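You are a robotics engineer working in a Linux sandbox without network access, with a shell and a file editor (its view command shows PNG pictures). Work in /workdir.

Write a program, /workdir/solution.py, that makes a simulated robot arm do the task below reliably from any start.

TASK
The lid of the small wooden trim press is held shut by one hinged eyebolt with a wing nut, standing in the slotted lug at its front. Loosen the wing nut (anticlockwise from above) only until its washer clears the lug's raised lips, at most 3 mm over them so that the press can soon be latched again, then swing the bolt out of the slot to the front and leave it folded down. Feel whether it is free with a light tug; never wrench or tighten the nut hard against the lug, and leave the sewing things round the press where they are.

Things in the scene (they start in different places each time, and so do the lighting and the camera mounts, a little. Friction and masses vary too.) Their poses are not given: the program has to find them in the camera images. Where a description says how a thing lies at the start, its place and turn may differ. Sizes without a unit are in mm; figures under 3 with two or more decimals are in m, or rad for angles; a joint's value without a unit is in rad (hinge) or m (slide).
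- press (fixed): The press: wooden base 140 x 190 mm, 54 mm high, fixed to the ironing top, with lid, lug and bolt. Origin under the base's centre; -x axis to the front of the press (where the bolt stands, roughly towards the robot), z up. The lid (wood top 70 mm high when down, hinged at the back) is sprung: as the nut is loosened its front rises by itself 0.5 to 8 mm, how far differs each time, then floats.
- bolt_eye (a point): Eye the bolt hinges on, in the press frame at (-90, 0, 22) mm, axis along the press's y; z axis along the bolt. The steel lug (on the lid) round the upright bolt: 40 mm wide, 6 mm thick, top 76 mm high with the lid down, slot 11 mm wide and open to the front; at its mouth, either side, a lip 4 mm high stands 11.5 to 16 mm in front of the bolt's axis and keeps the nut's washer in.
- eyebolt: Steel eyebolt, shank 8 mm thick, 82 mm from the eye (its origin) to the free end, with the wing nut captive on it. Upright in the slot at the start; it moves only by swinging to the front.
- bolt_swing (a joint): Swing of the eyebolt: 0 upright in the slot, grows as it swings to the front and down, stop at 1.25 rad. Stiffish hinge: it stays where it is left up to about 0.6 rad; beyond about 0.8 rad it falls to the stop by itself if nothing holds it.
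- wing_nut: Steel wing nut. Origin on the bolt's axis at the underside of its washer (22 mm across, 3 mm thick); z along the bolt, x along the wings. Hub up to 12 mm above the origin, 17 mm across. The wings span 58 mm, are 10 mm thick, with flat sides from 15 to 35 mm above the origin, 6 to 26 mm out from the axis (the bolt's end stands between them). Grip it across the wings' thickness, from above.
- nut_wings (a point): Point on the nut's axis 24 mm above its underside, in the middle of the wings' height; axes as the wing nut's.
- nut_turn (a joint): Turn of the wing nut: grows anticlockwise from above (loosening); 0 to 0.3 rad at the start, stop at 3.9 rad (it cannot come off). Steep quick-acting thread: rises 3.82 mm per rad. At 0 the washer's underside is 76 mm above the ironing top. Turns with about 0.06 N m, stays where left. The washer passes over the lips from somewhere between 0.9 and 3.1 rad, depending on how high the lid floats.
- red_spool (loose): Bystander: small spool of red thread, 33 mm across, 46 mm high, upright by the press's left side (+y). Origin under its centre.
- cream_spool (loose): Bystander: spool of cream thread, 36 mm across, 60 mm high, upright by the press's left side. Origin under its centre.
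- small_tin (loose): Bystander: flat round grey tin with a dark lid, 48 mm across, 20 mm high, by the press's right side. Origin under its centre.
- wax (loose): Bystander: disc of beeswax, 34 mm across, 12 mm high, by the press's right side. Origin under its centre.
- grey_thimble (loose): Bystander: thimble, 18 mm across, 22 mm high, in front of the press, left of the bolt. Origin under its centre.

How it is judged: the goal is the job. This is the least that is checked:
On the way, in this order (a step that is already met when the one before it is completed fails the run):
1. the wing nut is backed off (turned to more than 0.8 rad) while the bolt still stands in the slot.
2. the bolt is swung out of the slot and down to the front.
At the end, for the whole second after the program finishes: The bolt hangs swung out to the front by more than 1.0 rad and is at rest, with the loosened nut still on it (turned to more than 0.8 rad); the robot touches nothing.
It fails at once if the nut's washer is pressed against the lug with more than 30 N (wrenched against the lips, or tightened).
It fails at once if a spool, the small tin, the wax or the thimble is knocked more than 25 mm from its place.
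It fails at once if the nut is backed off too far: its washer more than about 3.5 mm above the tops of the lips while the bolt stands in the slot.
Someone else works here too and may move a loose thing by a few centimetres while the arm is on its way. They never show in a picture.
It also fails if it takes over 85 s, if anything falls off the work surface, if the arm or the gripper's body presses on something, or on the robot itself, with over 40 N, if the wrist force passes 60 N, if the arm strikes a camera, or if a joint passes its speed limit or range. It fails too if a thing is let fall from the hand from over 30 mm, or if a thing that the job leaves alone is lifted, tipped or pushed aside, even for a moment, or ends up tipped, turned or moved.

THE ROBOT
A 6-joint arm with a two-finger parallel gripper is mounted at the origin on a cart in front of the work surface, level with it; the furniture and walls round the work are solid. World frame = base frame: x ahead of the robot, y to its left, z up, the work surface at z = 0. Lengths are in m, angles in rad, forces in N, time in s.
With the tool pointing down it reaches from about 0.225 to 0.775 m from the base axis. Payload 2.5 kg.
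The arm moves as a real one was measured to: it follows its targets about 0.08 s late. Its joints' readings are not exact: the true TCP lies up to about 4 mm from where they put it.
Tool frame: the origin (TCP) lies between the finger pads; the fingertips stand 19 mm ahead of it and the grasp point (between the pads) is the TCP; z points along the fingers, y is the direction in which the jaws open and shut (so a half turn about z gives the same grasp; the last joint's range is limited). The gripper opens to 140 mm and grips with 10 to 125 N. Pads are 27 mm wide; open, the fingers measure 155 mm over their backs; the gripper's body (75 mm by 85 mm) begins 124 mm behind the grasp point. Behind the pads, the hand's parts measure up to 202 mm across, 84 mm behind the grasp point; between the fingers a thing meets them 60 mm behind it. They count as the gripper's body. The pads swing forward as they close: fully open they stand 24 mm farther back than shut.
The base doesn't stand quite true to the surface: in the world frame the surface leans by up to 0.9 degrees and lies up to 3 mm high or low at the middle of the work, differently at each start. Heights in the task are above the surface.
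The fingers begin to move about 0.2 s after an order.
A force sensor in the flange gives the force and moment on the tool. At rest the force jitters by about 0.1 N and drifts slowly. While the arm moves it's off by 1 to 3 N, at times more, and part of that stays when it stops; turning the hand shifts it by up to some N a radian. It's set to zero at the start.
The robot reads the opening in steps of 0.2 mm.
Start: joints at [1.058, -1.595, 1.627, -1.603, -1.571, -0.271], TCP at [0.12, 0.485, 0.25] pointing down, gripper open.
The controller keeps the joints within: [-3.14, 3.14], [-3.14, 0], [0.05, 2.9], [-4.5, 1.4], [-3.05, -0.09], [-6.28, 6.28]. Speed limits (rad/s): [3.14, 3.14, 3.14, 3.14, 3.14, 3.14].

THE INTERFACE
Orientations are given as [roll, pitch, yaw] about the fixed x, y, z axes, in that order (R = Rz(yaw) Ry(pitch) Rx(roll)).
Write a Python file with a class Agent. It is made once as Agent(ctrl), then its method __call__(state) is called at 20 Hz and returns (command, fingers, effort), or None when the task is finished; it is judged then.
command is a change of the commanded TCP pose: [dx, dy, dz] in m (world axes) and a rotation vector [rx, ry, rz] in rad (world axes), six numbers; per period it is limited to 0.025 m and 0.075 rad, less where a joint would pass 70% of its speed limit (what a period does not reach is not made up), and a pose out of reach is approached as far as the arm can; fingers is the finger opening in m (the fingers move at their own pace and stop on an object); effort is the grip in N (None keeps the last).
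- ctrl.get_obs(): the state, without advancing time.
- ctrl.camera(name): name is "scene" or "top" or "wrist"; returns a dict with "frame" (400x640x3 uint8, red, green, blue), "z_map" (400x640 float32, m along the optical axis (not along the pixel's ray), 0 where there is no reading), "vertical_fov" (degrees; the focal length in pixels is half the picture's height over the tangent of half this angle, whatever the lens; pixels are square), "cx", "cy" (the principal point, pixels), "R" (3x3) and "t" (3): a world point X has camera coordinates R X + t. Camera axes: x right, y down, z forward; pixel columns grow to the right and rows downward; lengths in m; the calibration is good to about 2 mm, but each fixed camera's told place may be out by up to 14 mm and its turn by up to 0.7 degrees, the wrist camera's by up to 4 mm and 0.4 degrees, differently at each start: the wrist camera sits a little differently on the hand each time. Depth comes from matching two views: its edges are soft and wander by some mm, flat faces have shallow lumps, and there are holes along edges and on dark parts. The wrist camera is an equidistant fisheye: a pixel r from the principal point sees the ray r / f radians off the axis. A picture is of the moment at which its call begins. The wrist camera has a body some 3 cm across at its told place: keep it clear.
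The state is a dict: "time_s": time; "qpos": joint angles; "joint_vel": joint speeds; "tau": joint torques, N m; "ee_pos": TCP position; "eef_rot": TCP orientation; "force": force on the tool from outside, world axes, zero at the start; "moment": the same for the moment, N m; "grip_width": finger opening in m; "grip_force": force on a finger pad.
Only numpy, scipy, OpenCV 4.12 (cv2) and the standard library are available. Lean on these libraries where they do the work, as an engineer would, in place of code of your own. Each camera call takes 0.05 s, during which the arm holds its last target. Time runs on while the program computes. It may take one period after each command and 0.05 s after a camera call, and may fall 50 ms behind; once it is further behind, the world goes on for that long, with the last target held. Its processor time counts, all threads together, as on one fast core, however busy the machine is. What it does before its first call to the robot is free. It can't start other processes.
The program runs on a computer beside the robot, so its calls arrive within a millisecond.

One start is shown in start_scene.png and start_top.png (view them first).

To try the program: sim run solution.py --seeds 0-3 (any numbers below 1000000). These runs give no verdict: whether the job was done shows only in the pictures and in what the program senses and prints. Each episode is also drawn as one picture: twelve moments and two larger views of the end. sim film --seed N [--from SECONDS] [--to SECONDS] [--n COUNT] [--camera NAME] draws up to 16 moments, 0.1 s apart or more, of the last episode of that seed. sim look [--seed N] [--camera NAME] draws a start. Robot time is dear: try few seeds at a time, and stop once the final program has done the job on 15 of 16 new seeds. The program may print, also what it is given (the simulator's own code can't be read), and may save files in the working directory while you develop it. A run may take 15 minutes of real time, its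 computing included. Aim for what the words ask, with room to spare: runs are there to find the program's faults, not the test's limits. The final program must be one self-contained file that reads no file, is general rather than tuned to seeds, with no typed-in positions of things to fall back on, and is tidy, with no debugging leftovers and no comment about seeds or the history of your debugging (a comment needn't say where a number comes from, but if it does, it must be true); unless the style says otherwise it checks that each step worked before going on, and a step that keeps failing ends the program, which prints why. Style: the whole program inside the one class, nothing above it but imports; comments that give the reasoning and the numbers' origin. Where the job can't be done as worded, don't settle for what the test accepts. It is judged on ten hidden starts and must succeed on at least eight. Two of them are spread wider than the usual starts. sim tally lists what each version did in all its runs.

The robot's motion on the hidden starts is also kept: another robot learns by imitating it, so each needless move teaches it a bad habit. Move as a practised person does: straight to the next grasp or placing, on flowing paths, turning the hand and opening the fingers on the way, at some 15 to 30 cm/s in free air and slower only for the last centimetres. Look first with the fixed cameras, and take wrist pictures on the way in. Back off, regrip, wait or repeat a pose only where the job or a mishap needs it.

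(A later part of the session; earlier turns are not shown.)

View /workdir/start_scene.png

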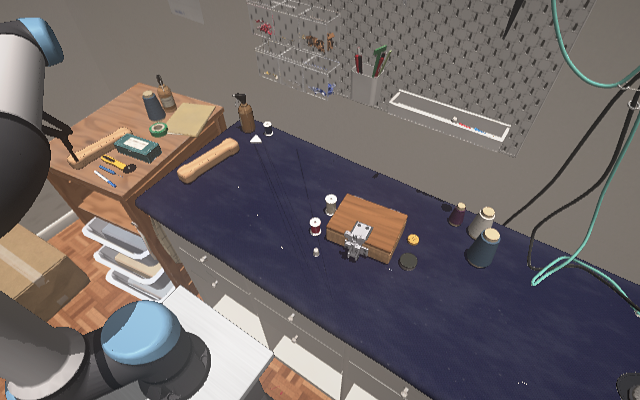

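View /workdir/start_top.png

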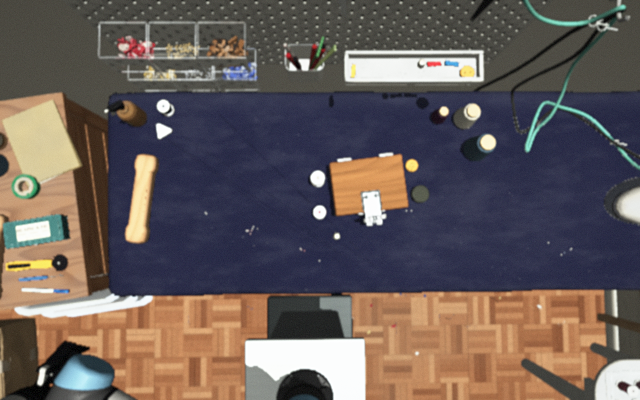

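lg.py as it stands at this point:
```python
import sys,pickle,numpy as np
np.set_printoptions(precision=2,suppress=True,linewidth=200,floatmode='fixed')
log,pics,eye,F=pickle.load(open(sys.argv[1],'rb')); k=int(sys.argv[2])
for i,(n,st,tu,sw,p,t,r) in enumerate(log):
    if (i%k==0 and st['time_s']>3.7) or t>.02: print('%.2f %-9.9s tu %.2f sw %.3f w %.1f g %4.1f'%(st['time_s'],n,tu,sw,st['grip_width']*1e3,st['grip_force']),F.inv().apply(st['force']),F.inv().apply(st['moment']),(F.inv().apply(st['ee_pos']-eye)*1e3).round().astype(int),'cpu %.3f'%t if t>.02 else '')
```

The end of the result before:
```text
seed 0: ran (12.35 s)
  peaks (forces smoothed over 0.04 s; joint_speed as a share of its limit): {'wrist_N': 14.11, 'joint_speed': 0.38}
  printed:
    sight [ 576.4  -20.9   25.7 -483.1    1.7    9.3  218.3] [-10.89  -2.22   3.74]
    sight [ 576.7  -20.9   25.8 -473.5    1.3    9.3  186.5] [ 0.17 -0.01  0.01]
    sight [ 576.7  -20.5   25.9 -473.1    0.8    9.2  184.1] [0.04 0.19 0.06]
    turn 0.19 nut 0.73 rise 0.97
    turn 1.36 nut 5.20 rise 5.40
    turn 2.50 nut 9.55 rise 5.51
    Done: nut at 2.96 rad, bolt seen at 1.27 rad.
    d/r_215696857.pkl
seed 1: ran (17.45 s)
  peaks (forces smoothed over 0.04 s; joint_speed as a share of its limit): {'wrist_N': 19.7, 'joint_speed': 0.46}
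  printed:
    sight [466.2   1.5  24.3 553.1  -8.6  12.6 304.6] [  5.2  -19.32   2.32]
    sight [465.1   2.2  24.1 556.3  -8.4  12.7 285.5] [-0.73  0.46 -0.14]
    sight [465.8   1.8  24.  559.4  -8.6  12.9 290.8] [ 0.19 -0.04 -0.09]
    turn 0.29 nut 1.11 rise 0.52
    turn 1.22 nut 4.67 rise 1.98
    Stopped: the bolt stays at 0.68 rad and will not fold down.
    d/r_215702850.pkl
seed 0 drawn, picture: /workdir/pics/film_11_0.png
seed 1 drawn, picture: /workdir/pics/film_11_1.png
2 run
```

```bash
cd /workdir; python3 lg.py d/r_215696857.pkl 2; python3 lg.py d/r_215702850.pkl 2 | head -100
```

View /workdir/pics/film_11_1.png

```text
0.00 approach  tu 0.15 sw 0.000 w 140.1 g  0.0 [0.00 0.00 0.00] [ 0.00 -0.00  0.00] [-640  241  220] cpu 0.047
2.65 approach  tu 0.22 sw 0.000 w 60.0 g  0.0 [1.99 0.21 0.22] [-0.04 -0.13 -0.00] [-27  18 190] cpu 0.042
2.85 approach  tu 0.20 sw 0.000 w 60.0 g  0.0 [ 1.70 -0.70  0.76] [-0.03 -0.09 -0.01] [ -8   9 172] cpu 0.029
3.10 approach  tu 0.19 sw 0.000 w 60.0 g  0.0 [0.47 1.06 0.14] [-0.01 -0.02 -0.01] [ -2   2 147] cpu 0.033
3.80 approach  tu 0.19 sw 0.000 w 29.9 g  0.0 [ 0.36 -0.14  0.04] [ 0.01 -0.01  0.01] [ 0  0 98] 
3.90 approach  tu 0.19 sw 0.000 w 29.9 g  0.0 [ 0.41 -0.23 -0.51] [ 0.00 -0.00  0.00] [ 0  0 95] 
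4.00 grip      tu 0.19 sw 0.000 w 29.9 g  0.0 [-0.88  0.26 -0.43] [0.01 0.02 0.01] [ 0  0 92] 
4.10 grip      tu 0.19 sw 0.000 w 29.9 g  0.0 [-0.40  0.20  0.06] [ 0.02  0.01 -0.00] [ 0  0 92] 
4.20 grip      tu 0.19 sw 0.000 w 20.0 g  0.0 [-0.49  0.48  0.20] [ 0.02  0.01 -0.01] [ 0  0 92] 
4.25 loosen    tu 0.20 sw 0.000 w 8.5 g 23.4 [0.55 0.72 5.83] [ 0.18 -0.11  0.04] [ 0  0 92] cpu 0.021
4.35 loosen    tu 0.22 sw 0.000 w 8.5 g 23.1 [0.49 0.52 0.53] [ 0.16 -0.22 -0.01] [ 0  0 92] 
4.45 loosen    tu 0.29 sw 0.000 w 8.5 g 23.1 [0.68 1.02 0.07] [ 0.16 -0.28 -0.07] [ 0  0 92] 
4.55 loosen    tu 0.40 sw 0.000 w 8.5 g 23.1 [ 0.57  1.33 -0.01] [ 0.17 -0.38 -0.08] [ 0  0 92] 
4.65 loosen    tu 0.52 sw 0.000 w 8.5 g 23.1 [ 0.22  0.24 -0.62] [ 0.14 -0.47 -0.07] [ 0  0 93] 
4.75 loosen    tu 0.64 sw 0.000 w 8.5 g 23.1 [-0.49 -1.21 -0.08] [ 0.17 -0.54 -0.07] [ 0  0 93] 
4.85 loosen    tu 0.76 sw 0.000 w 8.5 g 23.0 [-0.71 -1.29 -1.24] [ 0.19 -0.64 -0.08] [ 0  0 93] 
4.95 loosen    tu 0.88 sw 0.000 w 8.5 g 23.0 [-1.58 -0.68 -1.42] [ 0.25 -0.72 -0.08] [ 0  0 94] 
5.05 loosen    tu 1.00 sw 0.000 w 8.5 g 23.0 [-1.88 -1.79 -1.43] [ 0.31 -0.84 -0.09] [ 0  0 94] 
5.15 loosen    tu 1.12 sw 0.000 w 8.5 g 23.0 [-3.62 -3.35 -2.51] [ 0.37 -0.91 -0.09] [ 0  0 95] 
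5.25 loosen    tu 1.24 sw 0.000 w 8.5 g 22.9 [-1.93 -4.15 -1.90] [ 0.45 -1.06 -0.09] [ 0  0 95] 
5.35 loosen    tu 1.36 sw 0.000 w 8.5 g 22.9 [-2.64 -2.82 -1.43] [ 0.57 -1.16 -0.11] [ 0  0 96] 
5.40 loosen    tu 1.42 sw 0.000 w 8.5 g 22.9 [-3.19 -3.19 -3.68] [ 0.64 -1.25 -0.10] [ 0  0 96] cpu 0.028
5.50 loosen    tu 1.48 sw 0.000 w 8.5 g 22.9 [-2.70 -4.40 -2.98] [ 0.73 -1.33 -0.11] [ 0  0 96] 
5.60 loosen    tu 1.60 sw 0.000 w 8.5 g 22.9 [-3.04 -4.25 -2.55] [ 0.85 -1.34 -0.12] [ 0  0 97] 
5.70 loosen    tu 1.72 sw 0.000 w 8.5 g 22.8 [-2.06 -5.12 -3.14] [ 0.99 -1.46 -0.11] [ 0  0 97] 
5.80 loosen    tu 1.84 sw 0.000 w 8.5 g 22.8 [-1.94 -5.10 -3.43] [ 1.14 -1.49 -0.13] [ 0  0 98] 
5.90 loosen    tu 1.96 sw 0.000 w 8.5 g 22.8 [-1.31 -7.11 -2.73] [ 1.26 -1.52 -0.13] [ 0  1 98] 
6.00 loosen    tu 2.08 sw 0.000 w 8.5 g 22.8 [-1.03 -4.99 -3.11] [ 1.47 -1.51 -0.15] [ 0  1 99] 
6.10 loosen    tu 2.20 sw 0.000 w 8.5 g 22.8 [-1.43 -5.75 -3.38] [ 1.61 -1.45 -0.15] [ 0  1 99] 
6.20 loosen    tu 2.32 sw 0.000 w 8.5 g 22.8 [-0.59 -7.24 -3.01] [ 1.73 -1.41 -0.16] [ 0  1 99] 
6.30 loosen    tu 2.44 sw 0.000 w 8.5 g 22.8 [-1.03 -8.34 -3.15] [ 1.85 -1.31 -0.17] [  0   1 100] 
6.40 loosen    tu 2.56 sw 0.000 w 8.5 g 22.9 [-0.05 -8.18 -3.62] [ 1.94 -1.26 -0.18] [  0   1 100] cpu 0.027
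6.55 loosen    tu 2.68 sw 0.000 w 8.5 g 22.9 [ 0.12 -9.25 -3.20] [ 2.03 -1.17 -0.19] [  0   1 101] 
6.65 loosen    tu 2.79 sw 0.000 w 8.5 g 22.9 [ 1.95 -8.27 -3.14] [ 2.11 -1.10 -0.20] [  0   1 101] 
6.75 loosen    tu 2.88 sw 0.000 w 8.5 g 22.9 [ 1.83 -8.70 -2.41] [ 2.14 -1.01 -0.21] [  0   1 102] 
6.85 loosen    tu 2.93 sw 0.000 w 8.5 g 22.9 [ 3.05 -8.35 -2.29] [ 2.20 -0.95 -0.20] [  0   1 102] 
6.95 loosen    tu 2.96 sw 0.000 w 8.5 g 23.0 [ 2.47 -8.99 -1.76] [ 2.19 -0.95 -0.20] [  0   1 102] 
7.05 tug_and_s tu 2.96 sw 0.000 w 8.5 g 23.0 [ 3.16 -9.30 -2.40] [ 2.19 -0.90 -0.20] [  0   1 102] 
7.15 tug_and_s tu 2.96 sw 0.004 w 8.5 g 23.0 [ 2.68 -8.89 -2.48] [ 2.21 -0.90 -0.20] [  0   1 102] 
7.25 tug_and_s tu 2.96 sw 0.016 w 8.5 g 22.9 [ 3.74 -8.61 -3.37] [ 2.27 -1.10 -0.19] [  0   1 102] 
7.35 tug_and_s tu 2.96 sw 0.028 w 8.5 g 22.9 [ 4.14 -8.49 -2.96] [ 2.25 -1.08 -0.16] [ -1   1 102] 
7.45 tug_and_s tu 2.96 sw 0.040 w 8.5 g 22.8 [ 4.33 -8.70 -4.00] [ 2.24 -1.09 -0.13] [ -2   1 102] 
7.55 tug_and_s tu 2.96 sw 0.052 w 8.5 g 22.8 [ 4.41 -7.95 -3.94] [ 2.28 -1.08 -0.10] [ -4   1 102] 
7.65 tug_and_s tu 2.96 sw 0.064 w 8.5 g 22.8 [ 4.40 -8.44 -4.36] [ 2.29 -1.07 -0.09] [ -5   1 102] 
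7.75 tug_and_s tu 2.96 sw 0.076 w 8.5 g 22.7 [ 4.14 -8.11 -4.75] [ 2.30 -1.04 -0.05] [ -6   1 102] 
7.85 tug_and_s tu 2.96 sw 0.091 w 8.5 g 22.7 [ 4.75 -8.18 -4.61] [ 2.29 -1.02 -0.01] [ -7   1 102] 
7.95 tug_and_s tu 2.96 sw 0.122 w 8.5 g 22.7 [ 4.57 -8.23 -4.46] [ 2.33 -0.93  0.02] [ -9   1 102] 
8.05 tug_and_s tu 2.96 sw 0.168 w 8.5 g 22.7 [ 4.69 -7.58 -5.09] [ 2.36 -0.83  0.09] [-12   1 102] 
8.15 tug_and_s tu 2.96 sw 0.226 w 8.5 g 22.6 [ 4.59 -9.03 -5.22] [ 2.31 -0.71  0.19] [-16   1 101] 
8.25 tug_and_s tu 2.96 sw 0.286 w 8.5 g 22.5 [ 5.53 -9.33 -6.00] [ 2.25 -0.60  0.30] [-22   1 100] 
8.35 tug_and_s tu 2.96 sw 0.341 w 8.5 g 22.4 [ 5.88 -9.86 -6.91] [ 2.22 -0.51  0.44] [-28   1  98] 
8.45 tug_and_s tu 2.96 sw 0.379 w 8.5 g 22.3 [ 5.97 -8.63 -8.16] [ 2.20 -0.44  0.58] [-33   1  96] 
8.55 tug_and_s tu 2.96 sw 0.399 w 8.5 g 22.2 [ 7.39 -8.24 -9.99] [ 2.23 -0.42  0.69] [-37   1  95] 
8.65 open_jaws tu 2.96 sw 0.400 w 8.5 g 22.2 [  7.89  -9.16 -10.31] [ 2.21 -0.39  0.74] [-40   1  94] 
8.75 open_jaws tu 2.96 sw 0.400 w 8.5 g 22.2 [  8.21  -8.20 -10.10] [ 2.27 -0.37  0.78] [-40   1  94] 
8.85 open_jaws tu 2.96 sw 0.400 w 8.5 g 22.2 [ 7.40 -8.07 -9.40] [ 2.29 -0.13  0.80] [-40   1  94] 
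8.95 stroke    tu 2.96 sw 0.400 w 30.8 g  0.0 [  1.11 -16.58  -0.61] [-0.47  0.72 -0.34] [-40   0  94] 
9.05 stroke    tu 2.96 sw 0.400 w 49.7 g  0.0 [  1.41 -17.16  -1.06] [-0.47  0.72 -0.34] [-40   0  94] 
9.15 stroke    tu 2.96 sw 0.400 w 49.9 g  0.0 [  2.40 -15.94  -0.50] [-0.45  0.70 -0.33] [-42   0  95] 
9.25 stroke    tu 2.96 sw 0.400 w 49.9 g  0.0 [  2.56 -16.42   0.02] [-0.47  0.63 -0.32] [-46   0  97] 
9.35 stroke    tu 2.96 sw 0.400 w 49.9 g  0.0 [  3.70 -15.86  -0.38] [-0.45  0.57 -0.30] [-51   0  98] 
9.45 stroke    tu 2.96 sw 0.400 w 49.9 g  0.0 [  2.92 -16.33   0.52] [-0.48  0.52 -0.30] [-58   0  97] 
9.55 stroke    tu 2.96 sw 0.400 w 49.9 g  0.1 [  3.08 -16.40   0.08] [-0.51  0.39 -0.30] [-65   0  95] 
9.65 stroke    tu 2.96 sw 0.400 w 49.9 g  0.1 [  3.89 -17.33   0.71] [-0.53  0.32 -0.28] [-73   0  92] 
9.75 stroke    tu 2.96 sw 0.400 w 49.9 g  0.1 [  3.05 -17.08   0.20] [-0.53  0.24 -0.25] [-80   0  88] 
9.85 stroke    tu 2.96 sw 0.400 w 49.9 g  0.0 [  2.92 -16.16   0.92] [-0.52  0.17 -0.22] [-86   0  84] 
9.95 stroke    tu 2.96 sw 0.400 w 49.9 g  0.0 [  2.52 -16.37  -0.24] [-0.55  0.11 -0.21] [-92   0  79] 
10.05 stroke    tu 2.96 sw 0.400 w 49.9 g  0.0 [  2.01 -15.44  -0.45] [-0.53  0.06 -0.17] [-96   0  74] 
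10.15 stroke    tu 2.96 sw 0.400 w 49.9 g  0.0 [  2.93 -15.35  -0.57] [-0.54 -0.06 -0.17] [-99   0  69] 
10.25 stroke    tu 2.96 sw 0.400 w 49.9 g  0.0 [  2.30 -16.65  -0.22] [-0.56 -0.10 -0.16] [-101    0   66] 
10.35 lift      tu 2.96 sw 0.400 w 49.9 g  0.0 [  3.13 -16.79  -0.78] [-0.57 -0.10 -0.15] [-102    0   65] 
10.45 lift      tu 2.96 sw 0.400 w 49.9 g  0.0 [  2.13 -15.73  -1.97] [-0.54 -0.08 -0.14] [-102    0   68] 
10.55 lift      tu 2.96 sw 0.400 w 49.9 g  0.0 [  2.89 -16.24  -0.64] [-0.56 -0.08 -0.14] [-102    0   78] 
10.65 lift      tu 2.96 sw 0.400 w 49.9 g  0.0 [  3.52 -16.70  -0.02] [-0.56 -0.08 -0.15] [-102    0   93] 
10.75 lift      tu 2.96 sw 0.400 w 49.9 g  0.0 [  2.52 -17.40   0.32] [-0.56 -0.08 -0.15] [-102    0  110] 
10.85 lift      tu 2.96 sw 0.400 w 49.9 g  0.0 [  2.32 -16.96  -0.49] [-0.54 -0.08 -0.14] [-102    0  126] 
10.95 lift      tu 2.96 sw 0.400 w 49.9 g  0.0 [  3.48 -16.29  -0.03] [-0.54 -0.09 -0.15] [-103    0  138] 
0.00 approach  tu 0.15 sw 0.000 w 140.1 g  0.0 [0.00 0.00 0.00] [0.01 0.00 0.00] [-41 593 226] cpu 0.048
2.25 approach  tu 0.30 sw 0.000 w 60.0 g  0.0 [6.38 2.15 0.18] [-0.09 -0.03 -0.07] [  0  54 196] cpu 0.035
2.50 approach  tu 0.29 sw 0.000 w 60.0 g  0.0 [5.52 2.86 0.12] [-0.09 -0.03 -0.08] [  1  19 170] cpu 0.037
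2.70 approach  tu 0.29 sw 0.000 w 60.0 g  0.0 [4.68 3.02 0.89] [-0.02 -0.05 -0.08] [  0   6 150] cpu 0.025
3.80 grip      tu 0.29 sw 0.000 w 20.0 g  0.0 [ 5.67  3.74 -0.29] [ 0.03 -0.04 -0.09] [ 0  0 92] 
3.85 loosen    tu 0.30 sw 0.000 w 8.5 g 23.4 [4.49 5.30 6.69] [ 0.53  0.26 -0.16] [ 0  0 92] cpu 0.039
3.95 loosen    tu 0.32 sw 0.000 w 8.5 g 23.2 [5.12 4.82 1.91] [ 0.39 -0.03 -0.16] [ 0  0 92] 
4.05 loosen    tu 0.39 sw 0.000 w 8.5 g 23.2 [5.21 5.53 2.11] [ 0.40 -0.04 -0.17] [ 0  0 92] 
4.15 loosen    tu 0.50 sw 0.000 w 8.5 g 23.2 [5.28 4.89 2.51] [ 0.39 -0.05 -0.18] [ 0  0 93] 
4.25 loosen    tu 0.62 sw 0.000 w 8.5 g 23.2 [4.57 5.31 1.87] [ 0.44 -0.00 -0.18] [ 0  0 93] 
4.35 loosen    tu 0.74 sw 0.000 w 8.5 g 23.2 [5.14 6.70 2.25] [ 0.42 -0.03 -0.19] [ 0  0 93] 
4.45 loosen    tu 0.86 sw 0.000 w 8.5 g 23.2 [4.87 6.75 2.22] [ 0.43 -0.06 -0.19] [ 0  0 94] 
4.55 loosen    tu 0.98 sw 0.000 w 8.5 g 23.1 [6.54 7.57 2.37] [ 0.42 -0.09 -0.23] [ 0  0 94] 
4.65 loosen    tu 1.10 sw 0.000 w 8.5 g 23.1 [5.40 7.26 2.15] [ 0.43 -0.10 -0.22] [ 0  0 95] 
4.75 loosen    tu 1.22 sw 0.000 w 8.5 g 23.1 [5.82 8.96 2.36] [ 0.43 -0.14 -0.23] [ 0  0 95] 
4.80 loosen    tu 1.28 sw 0.000 w 8.5 g 23.1 [5.58 9.29 2.18] [ 0.44 -0.17 -0.24] [ 0  0 95] cpu 0.028
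4.90 loosen    tu 1.34 sw 0.000 w 8.5 g 23.1 [4.75 9.74 2.00] [ 0.42 -0.20 -0.26] [ 0  0 96] 
5.00 loosen    tu 1.46 sw 0.000 w 8.5 g 23.1 [3.54 9.93 2.15] [ 0.45 -0.19 -0.25] [ 0  0 96] 
5.10 loosen    tu 1.58 sw 0.000 w 8.5 g 23.1 [ 4.99 11.16  1.49] [ 0.45 -0.24 -0.26] [ 0  0 97] 
5.20 loosen    tu 1.70 sw 0.000 w 8.5 g 23.1 [ 3.99 11.44  1.65] [ 0.48 -0.25 -0.26] [ 0  0 97] 
5.30 loosen    tu 1.82 sw 0.000 w 8.5 g 23.1 [ 2.70 11.31  1.81] [ 0.48 -0.26 -0.25] [ 0  0 97] 
5.40 loosen    tu 1.92 sw 0.000 w 8.5 g 23.1 [ 2.31 11.34  1.29] [ 0.50 -0.28 -0.25] [ 0  0 98] 
5.50 loosen    tu 1.99 sw 0.000 w 8.5 g 23.1 [ 1.95 11.73  1.27] [ 0.51 -0.30 -0.26] [ 0  0 98] 
5.60 loosen    tu 2.03 sw 0.000 w 8.5 g 23.1 [ 1.66 13.26  1.00] [ 0.53 -0.30 -0.27] [ 0  0 99] 
5.70 tug_and_s tu 2.04 sw 0.000 w 8.5 g 23.1 [ 1.51 12.26  1.12] [ 0.48 -0.36 -0.24] [ 0  0 99] 
5.80 tug_and_s tu 2.04 sw 0.000 w 8.5 g 23.1 [ 1.66 12.02  1.63] [ 0.48 -0.34 -0.23] [ 0  0 99] 
5.90 tug_and_s tu 2.04 sw 0.010 w 8.5 g 23.1 [ 2.02 12.34  1.63] [ 0.53 -0.43 -0.24] [ 0  0 99] 
6.00 tug_and_s tu 2.04 sw 0.022 w 8.5 g 23.0 [ 0.91 12.24  0.84] [ 0.48 -0.46 -0.24] [-1  0 99] 
6.10 tug_and_s tu 2.04 sw 0.034 w 8.5 g 23.0 [ 2.27 12.43  0.02] [ 0.45 -0.47 -0.23] [-2  0 99] 
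6.20 tug_and_s tu 2.04 sw 0.046 w 8.5 g 22.9 [ 1.99 12.94 -0.66] [ 0.44 -0.46 -0.23] [-3  0 99] 
6.30 tug_and_s tu 2.04 sw 0.058 w 8.5 g 22.9 [ 2.11 12.54 -1.65] [ 0.44 -0.44 -0.24] [-4  0 99] 
6.40 tug_and_s tu 2.04 sw 0.070 w 8.5 g 22.8 [ 1.98 12.74 -1.28] [ 0.45 -0.39 -0.22] [-5  0 99] 
6.50 tug_and_s tu 2.04 sw 0.082 w 8.5 g 22.8 [ 2.47 11.60 -2.29] [ 0.44 -0.39 -0.21] [-7  0 98] 
6.60 tug_and_s tu 2.04 sw 0.105 w 8.5 g 22.7 [ 3.28 12.15 -2.94] [ 0.46 -0.38 -0.19] [-8  0 98] 
6.70 tug_and_s tu 2.04 sw 0.143 w 8.5 g 22.7 [ 1.45 11.84 -2.55] [ 0.46 -0.25 -0.19] [-10   0  98] 
6.80 tug_and_s tu 2.04 sw 0.196 w 8.5 g 22.6 [ 3.07 12.49 -5.46] [ 0.44 -0.17 -0.17] [-13   0  98] 
6.90 tug_and_s tu 2.04 sw 0.256 w 8.5 g 22.4 [ 3.14 11.62 -7.22] [ 0.35 -0.06 -0.15] [-18   0  97] 
7.00 tug_and_s tu 2.04 sw 0.316 w 8.5 g 22.1 [ 3.79 11.23 -9.25] [ 0.25  0.04 -0.15] [-24   1  95] 
7.10 tug_and_s tu 2.04 sw 0.362 w 8.5 g 21.8 [  4.07  11.81 -11.76] [ 0.16  0.17 -0.18] [-30   1  93] 
7.20 tug_and_s tu 2.04 sw 0.391 w 8.5 g 21.6 [  5.17  11.50 -14.63] [ 0.16  0.25 -0.16] [-34   1  92] 
7.30 tug_and_s tu 2.04 sw 0.400 w 8.5 g 21.5 [  5.90  11.05 -16.14] [ 0.21  0.34 -0.13] [-37   1  90] 
7.40 open_jaws tu 2.04 sw 0.400 w 8.5 g 21.4 [  7.05  11.14 -15.67] [ 0.28  0.35 -0.09] [-39   1  90] 
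7.50 open_jaws tu 2.04 sw 0.400 w 8.5 g 21.5 [  6.50  11.62 -15.00] [ 0.24  0.50 -0.13] [-39   1  90] 
7.60 open_jaws tu 2.04 sw 0.400 w 18.4 g  0.0 [-0.52 10.94  0.49] [ 0.09  0.72 -0.17] [-39   0  90] 
7.70 stroke    tu 2.04 sw 0.400 w 43.2 g  0.0 [-0.52 10.84  0.24] [ 0.14  0.74 -0.14] [-38   0  91] 
7.80 stroke    tu 2.04 sw 0.400 w 68.3 g  0.0 [-1.00 11.22  1.18] [ 0.15  0.75 -0.15] [-39   0  91] 
7.90 stroke    tu 2.04 sw 0.400 w 72.2 g  0.0 [-1.12 11.23  0.06] [ 0.13  0.73 -0.14] [-39   0  91] 
8.00 stroke    tu 2.04 sw 0.400 w 72.2 g  0.0 [-1.31 11.69  0.37] [ 0.13  0.75 -0.15] [-39   0  92] 
8.10 stroke    tu 2.04 sw 0.400 w 72.2 g  0.0 [-2.37 11.71  0.04] [ 0.14  0.76 -0.15] [-39   0  92] 
8.20 stroke    tu 2.04 sw 0.400 w 72.2 g  0.0 [-1.85 12.30 -1.48] [ 0.14  0.75 -0.15] [-39   0  93] 
8.30 stroke    tu 2.04 sw 0.400 w 72.2 g  0.0 [-3.52 11.83 -0.26] [ 0.14  0.76 -0.13] [-40   0  94] 
8.40 stroke    tu 2.04 sw 0.400 w 72.2 g  0.0 [-3.31 10.69 -1.09] [ 0.14  0.76 -0.13] [-40   0  94] 
8.50 stroke    tu 2.04 sw 0.400 w 72.2 g  0.0 [-4.21 10.29 -1.76] [ 0.12  0.77 -0.13] [-40   0  95] 
8.60 stroke    tu 2.04 sw 0.400 w 72.2 g  0.0 [-4.73 11.50 -2.47] [ 0.12  0.76 -0.12] [-41   0  96] 
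8.70 stroke    tu 2.04 sw 0.400 w 72.2 g  0.0 [-5.39  9.59 -2.58] [ 0.11  0.75 -0.12] [-43   0  96] 
8.80 stroke    tu 2.04 sw 0.400 w 72.2 g  0.0 [-5.51  9.28 -2.02] [ 0.10  0.70 -0.10] [-47   0  97] 
8.90 stroke    tu 2.04 sw 0.400 w 72.2 g  0.0 [-6.15  9.21 -2.11] [ 0.09  0.65 -0.11] [-52   0  98] 
9.00 stroke    tu 2.04 sw 0.400 w 72.2 g  0.0 [-5.57  9.06 -1.78] [ 0.10  0.59 -0.10] [-59   0  98] 
9.10 stroke    tu 2.04 sw 0.400 w 72.2 g  0.0 [-5.83  8.79 -1.25] [ 0.10  0.51 -0.12] [-66   0  97] 
9.20 stroke    tu 2.04 sw 0.400 w 72.2 g  0.0 [-4.42  9.32  0.02] [ 0.08  0.41 -0.10] [-73   0  96] 
9.30 stroke    tu 2.04 sw 0.400 w 72.2 g  0.0 [-4.10  9.83 -0.44] [ 0.08  0.34 -0.11] [-80   0  94] 
9.40 stroke    tu 2.04 sw 0.400 w 72.2 g  0.0 [-5.00  9.83 -1.24] [ 0.08  0.25 -0.12] [-87   0  92] 
9.50 stroke    tu 2.04 sw 0.400 w 72.2 g  1.6 [-6.41  9.25  2.69] [ 0.05  0.58 -0.12] [-92   0  89] 
9.60 stroke    tu 2.04 sw 0.400 w 72.2 g  4.7 [-10.68  10.68   9.48] [ 0.24  1.78 -0.14] [-96   0  86] 
9.70 stroke    tu 2.04 sw 0.400 w 72.2 g  6.7 [-14.48  10.49  13.77] [ 0.35  3.00 -0.15] [-99  -1  84] 
9.80 lift      tu 2.04 sw 0.400 w 72.2 g  7.7 [-18.25  10.88  15.99] [ 0.42  3.79 -0.19] [-101   -1   83] 
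9.90 lift      tu 2.04 sw 0.400 w 72.2 g  4.4 [-13.65  10.40   7.65] [ 0.29  2.56 -0.16] [-102    0   83] 
10.00 lift      tu 2.04 sw 0.400 w 72.2 g  0.0 [-3.82  9.33 -1.50] [ 0.09  0.00 -0.11] [-101    0   89] 
10.10 lift      tu 2.04 sw 0.400 w 72.2 g  0.0 [-3.70  8.82 -0.76] [ 0.06  0.01 -0.12] [-101    0  102] 
10.20 lift      tu 2.04 sw 0.400 w 72.2 g  0.0 [-3.93  9.32  0.51] [ 0.07  0.00 -0.10] [-102    0  118] 
10.30 lift      tu 2.04 sw 0.400 w 72.2 g  0.0 [-3.55  7.86 -0.02] [ 0.08 -0.00 -0.11] [-102    0  135] 
10.40 lift      tu 2.04 sw 0.400 w 72.2 g  0.0 [-4.11  8.96  0.31] [ 0.07  0.01 -0.11] [-102    0  150] 
10.50 stroke    tu 2.04 sw 0.625 w 72.2 g  0.0 [-3.65  9.23  1.05] [ 0.05  0.00 -0.10] [-102    0  159] 
10.65 stroke    tu 2.04 sw 0.625 w 72.2 g  0.0 [-3.90  9.36  0.03] [ 0.08 -0.03 -0.11] [-102    0  161] 
10.75 stroke    tu 2.04 sw 0.625 w 72.2 g  0.0 [-4.01  9.24 -0.02] [ 0.06  0.01 -0.13] [-100    0  158] 
10.85 stroke    tu 2.04 sw 0.625 w 72.2 g  0.0 [-4.47 10.58  0.94] [ 0.07  0.11 -0.11] [-97   0 153] 
10.95 stroke    tu 2.04 sw 0.625 w 72.2 g  0.0 [-4.26  9.82  0.96] [ 0.08  0.25 -0.13] [-93   0 145] 
11.05 stroke    tu 2.04 sw 0.625 w 72.2 g  0.0 [-5.94  9.68  0.54] [ 0.08  0.40 -0.12] [-88   0 135] 
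11.15 stroke    tu 2.04 sw 0.625 w 72.2 g  0.0 [-5.31  8.63 -1.44] [ 0.09  0.58 -0.11] [-83   0 125] 
11.25 stroke    tu 2.04 sw 0.625 w 72.2 g  0.0 [-5.24  9.24 -1.35] [ 0.12  0.74 -0.12] [-77   0 115] 
11.35 stroke    tu 2.04 sw 0.625 w 72.2 g  0.0 [-5.09  9.84 -2.85] [ 0.12  0.92 -0.11] [-72   0 105] 
11.45 stroke    tu 2.04 sw 0.625 w 72.2 g  0.0 [-6.54  8.60 -3.51] [ 0.11  1.06 -0.11] [-69   0  96] 
11.55 stroke    tu 2.04 sw 0.625 w 72.2 g  0.0 [-6.45  9.21 -3.18] [ 0.13  1.12 -0.10] [-67   0  90] 
11.65 stroke    tu 2.04 sw 0.625 w 72.2 g  0.0 [-6.85  8.76 -3.80] [ 0.13  1.13 -0.09] [-69   0  87] 
11.75 stroke    tu 2.04 sw 0.625 w 72.2 g  0.0 [-5.82  9.28 -2.83] [ 0.12  0.97 -0.10] [-73   0  86] 
11.85 stroke    tu 2.04 sw 0.625 w 72.2 g  0.0 [-6.54  9.13 -0.97] [ 0.11  0.83 -0.10] [-77   0  87] 
11.95 stroke    tu 2.04 sw 0.625 w 72.2 g  0.0 [-5.41  8.67 -1.08] [ 0.10  0.70 -0.10] [-82   0  87] 
12.05 stroke    tu 2.04 sw 0.625 w 72.2 g  0.0 [-5.04  8.66 -1.02] [ 0.09  0.58 -0.11] [-87   0  86] 
12.15 stroke    tu 2.04 sw 0.625 w 72.2 g  0.0 [-4.83  9.21 -1.29] [ 0.09  0.44 -0.10] [-91   0  86] 
12.25 stroke    tu 2.04 sw 0.625 w 72.2 g  0.0 [-4.64  9.61 -0.29] [ 0.08  0.29 -0.12] [-94   0  85] 
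12.35 stroke    tu 2.04 sw 0.625 w 72.2 g  0.0 [-4.32  8.55 -0.56] [ 0.07  0.17 -0.11] [-97   0  84] 
12.45 stroke    tu 2.04 sw 0.625 w 72.2 g  0.0 [-4.20  9.27  0.64] [ 0.06  0.07 -0.11] [-99   0  83] 
12.55 stroke    tu 2.04 sw 0.625 w 72.2 g  0.5 [-4.51  9.17  1.82] [ 0.04  0.24 -0.13] [-100    0   82] 
12.65 lift      tu 2.04 sw 0.625 w 72.2 g  0.8 [-5.16  9.83  1.97] [ 0.02  0.39 -0.14] [-101    0   82] 
12.75 lift      tu 2.04 sw 0.625 w 72.2 g  0.0 [-5.47  9.45 -0.49] [ 0.07  0.01 -0.13] [-101    0   85] 
12.85 lift      tu 2.04 sw 0.625 w 72.2 g  0.0 [-3.73  9.49 -0.82] [ 0.08  0.01 -0.11] [-101    0   95] 
12.95 lift      tu 2.04 sw 0.625 w 72.2 g  0.0 [-4.00  9.28  0.62] [ 0.06  0.01 -0.12] [-102    0  110] 
13.05 lift      tu 2.04 sw 0.625 w 72.2 g  0.0 [-4.59 10.14  0.45] [ 0.07  0.01 -0.11] [-102    0  127] 
13.15 lift      tu 2.04 sw 0.625 w 72.2 g  0.0 [-4.47  9.95  1.25] [ 0.06  0.02 -0.12] [-102    0  143] 
13.25 lift      tu 2.04 sw 0.625 w 72.2 g  0.0 [-2.78  9.64  1.21] [ 0.07 -0.00 -0.10] [-102    0  155]
```

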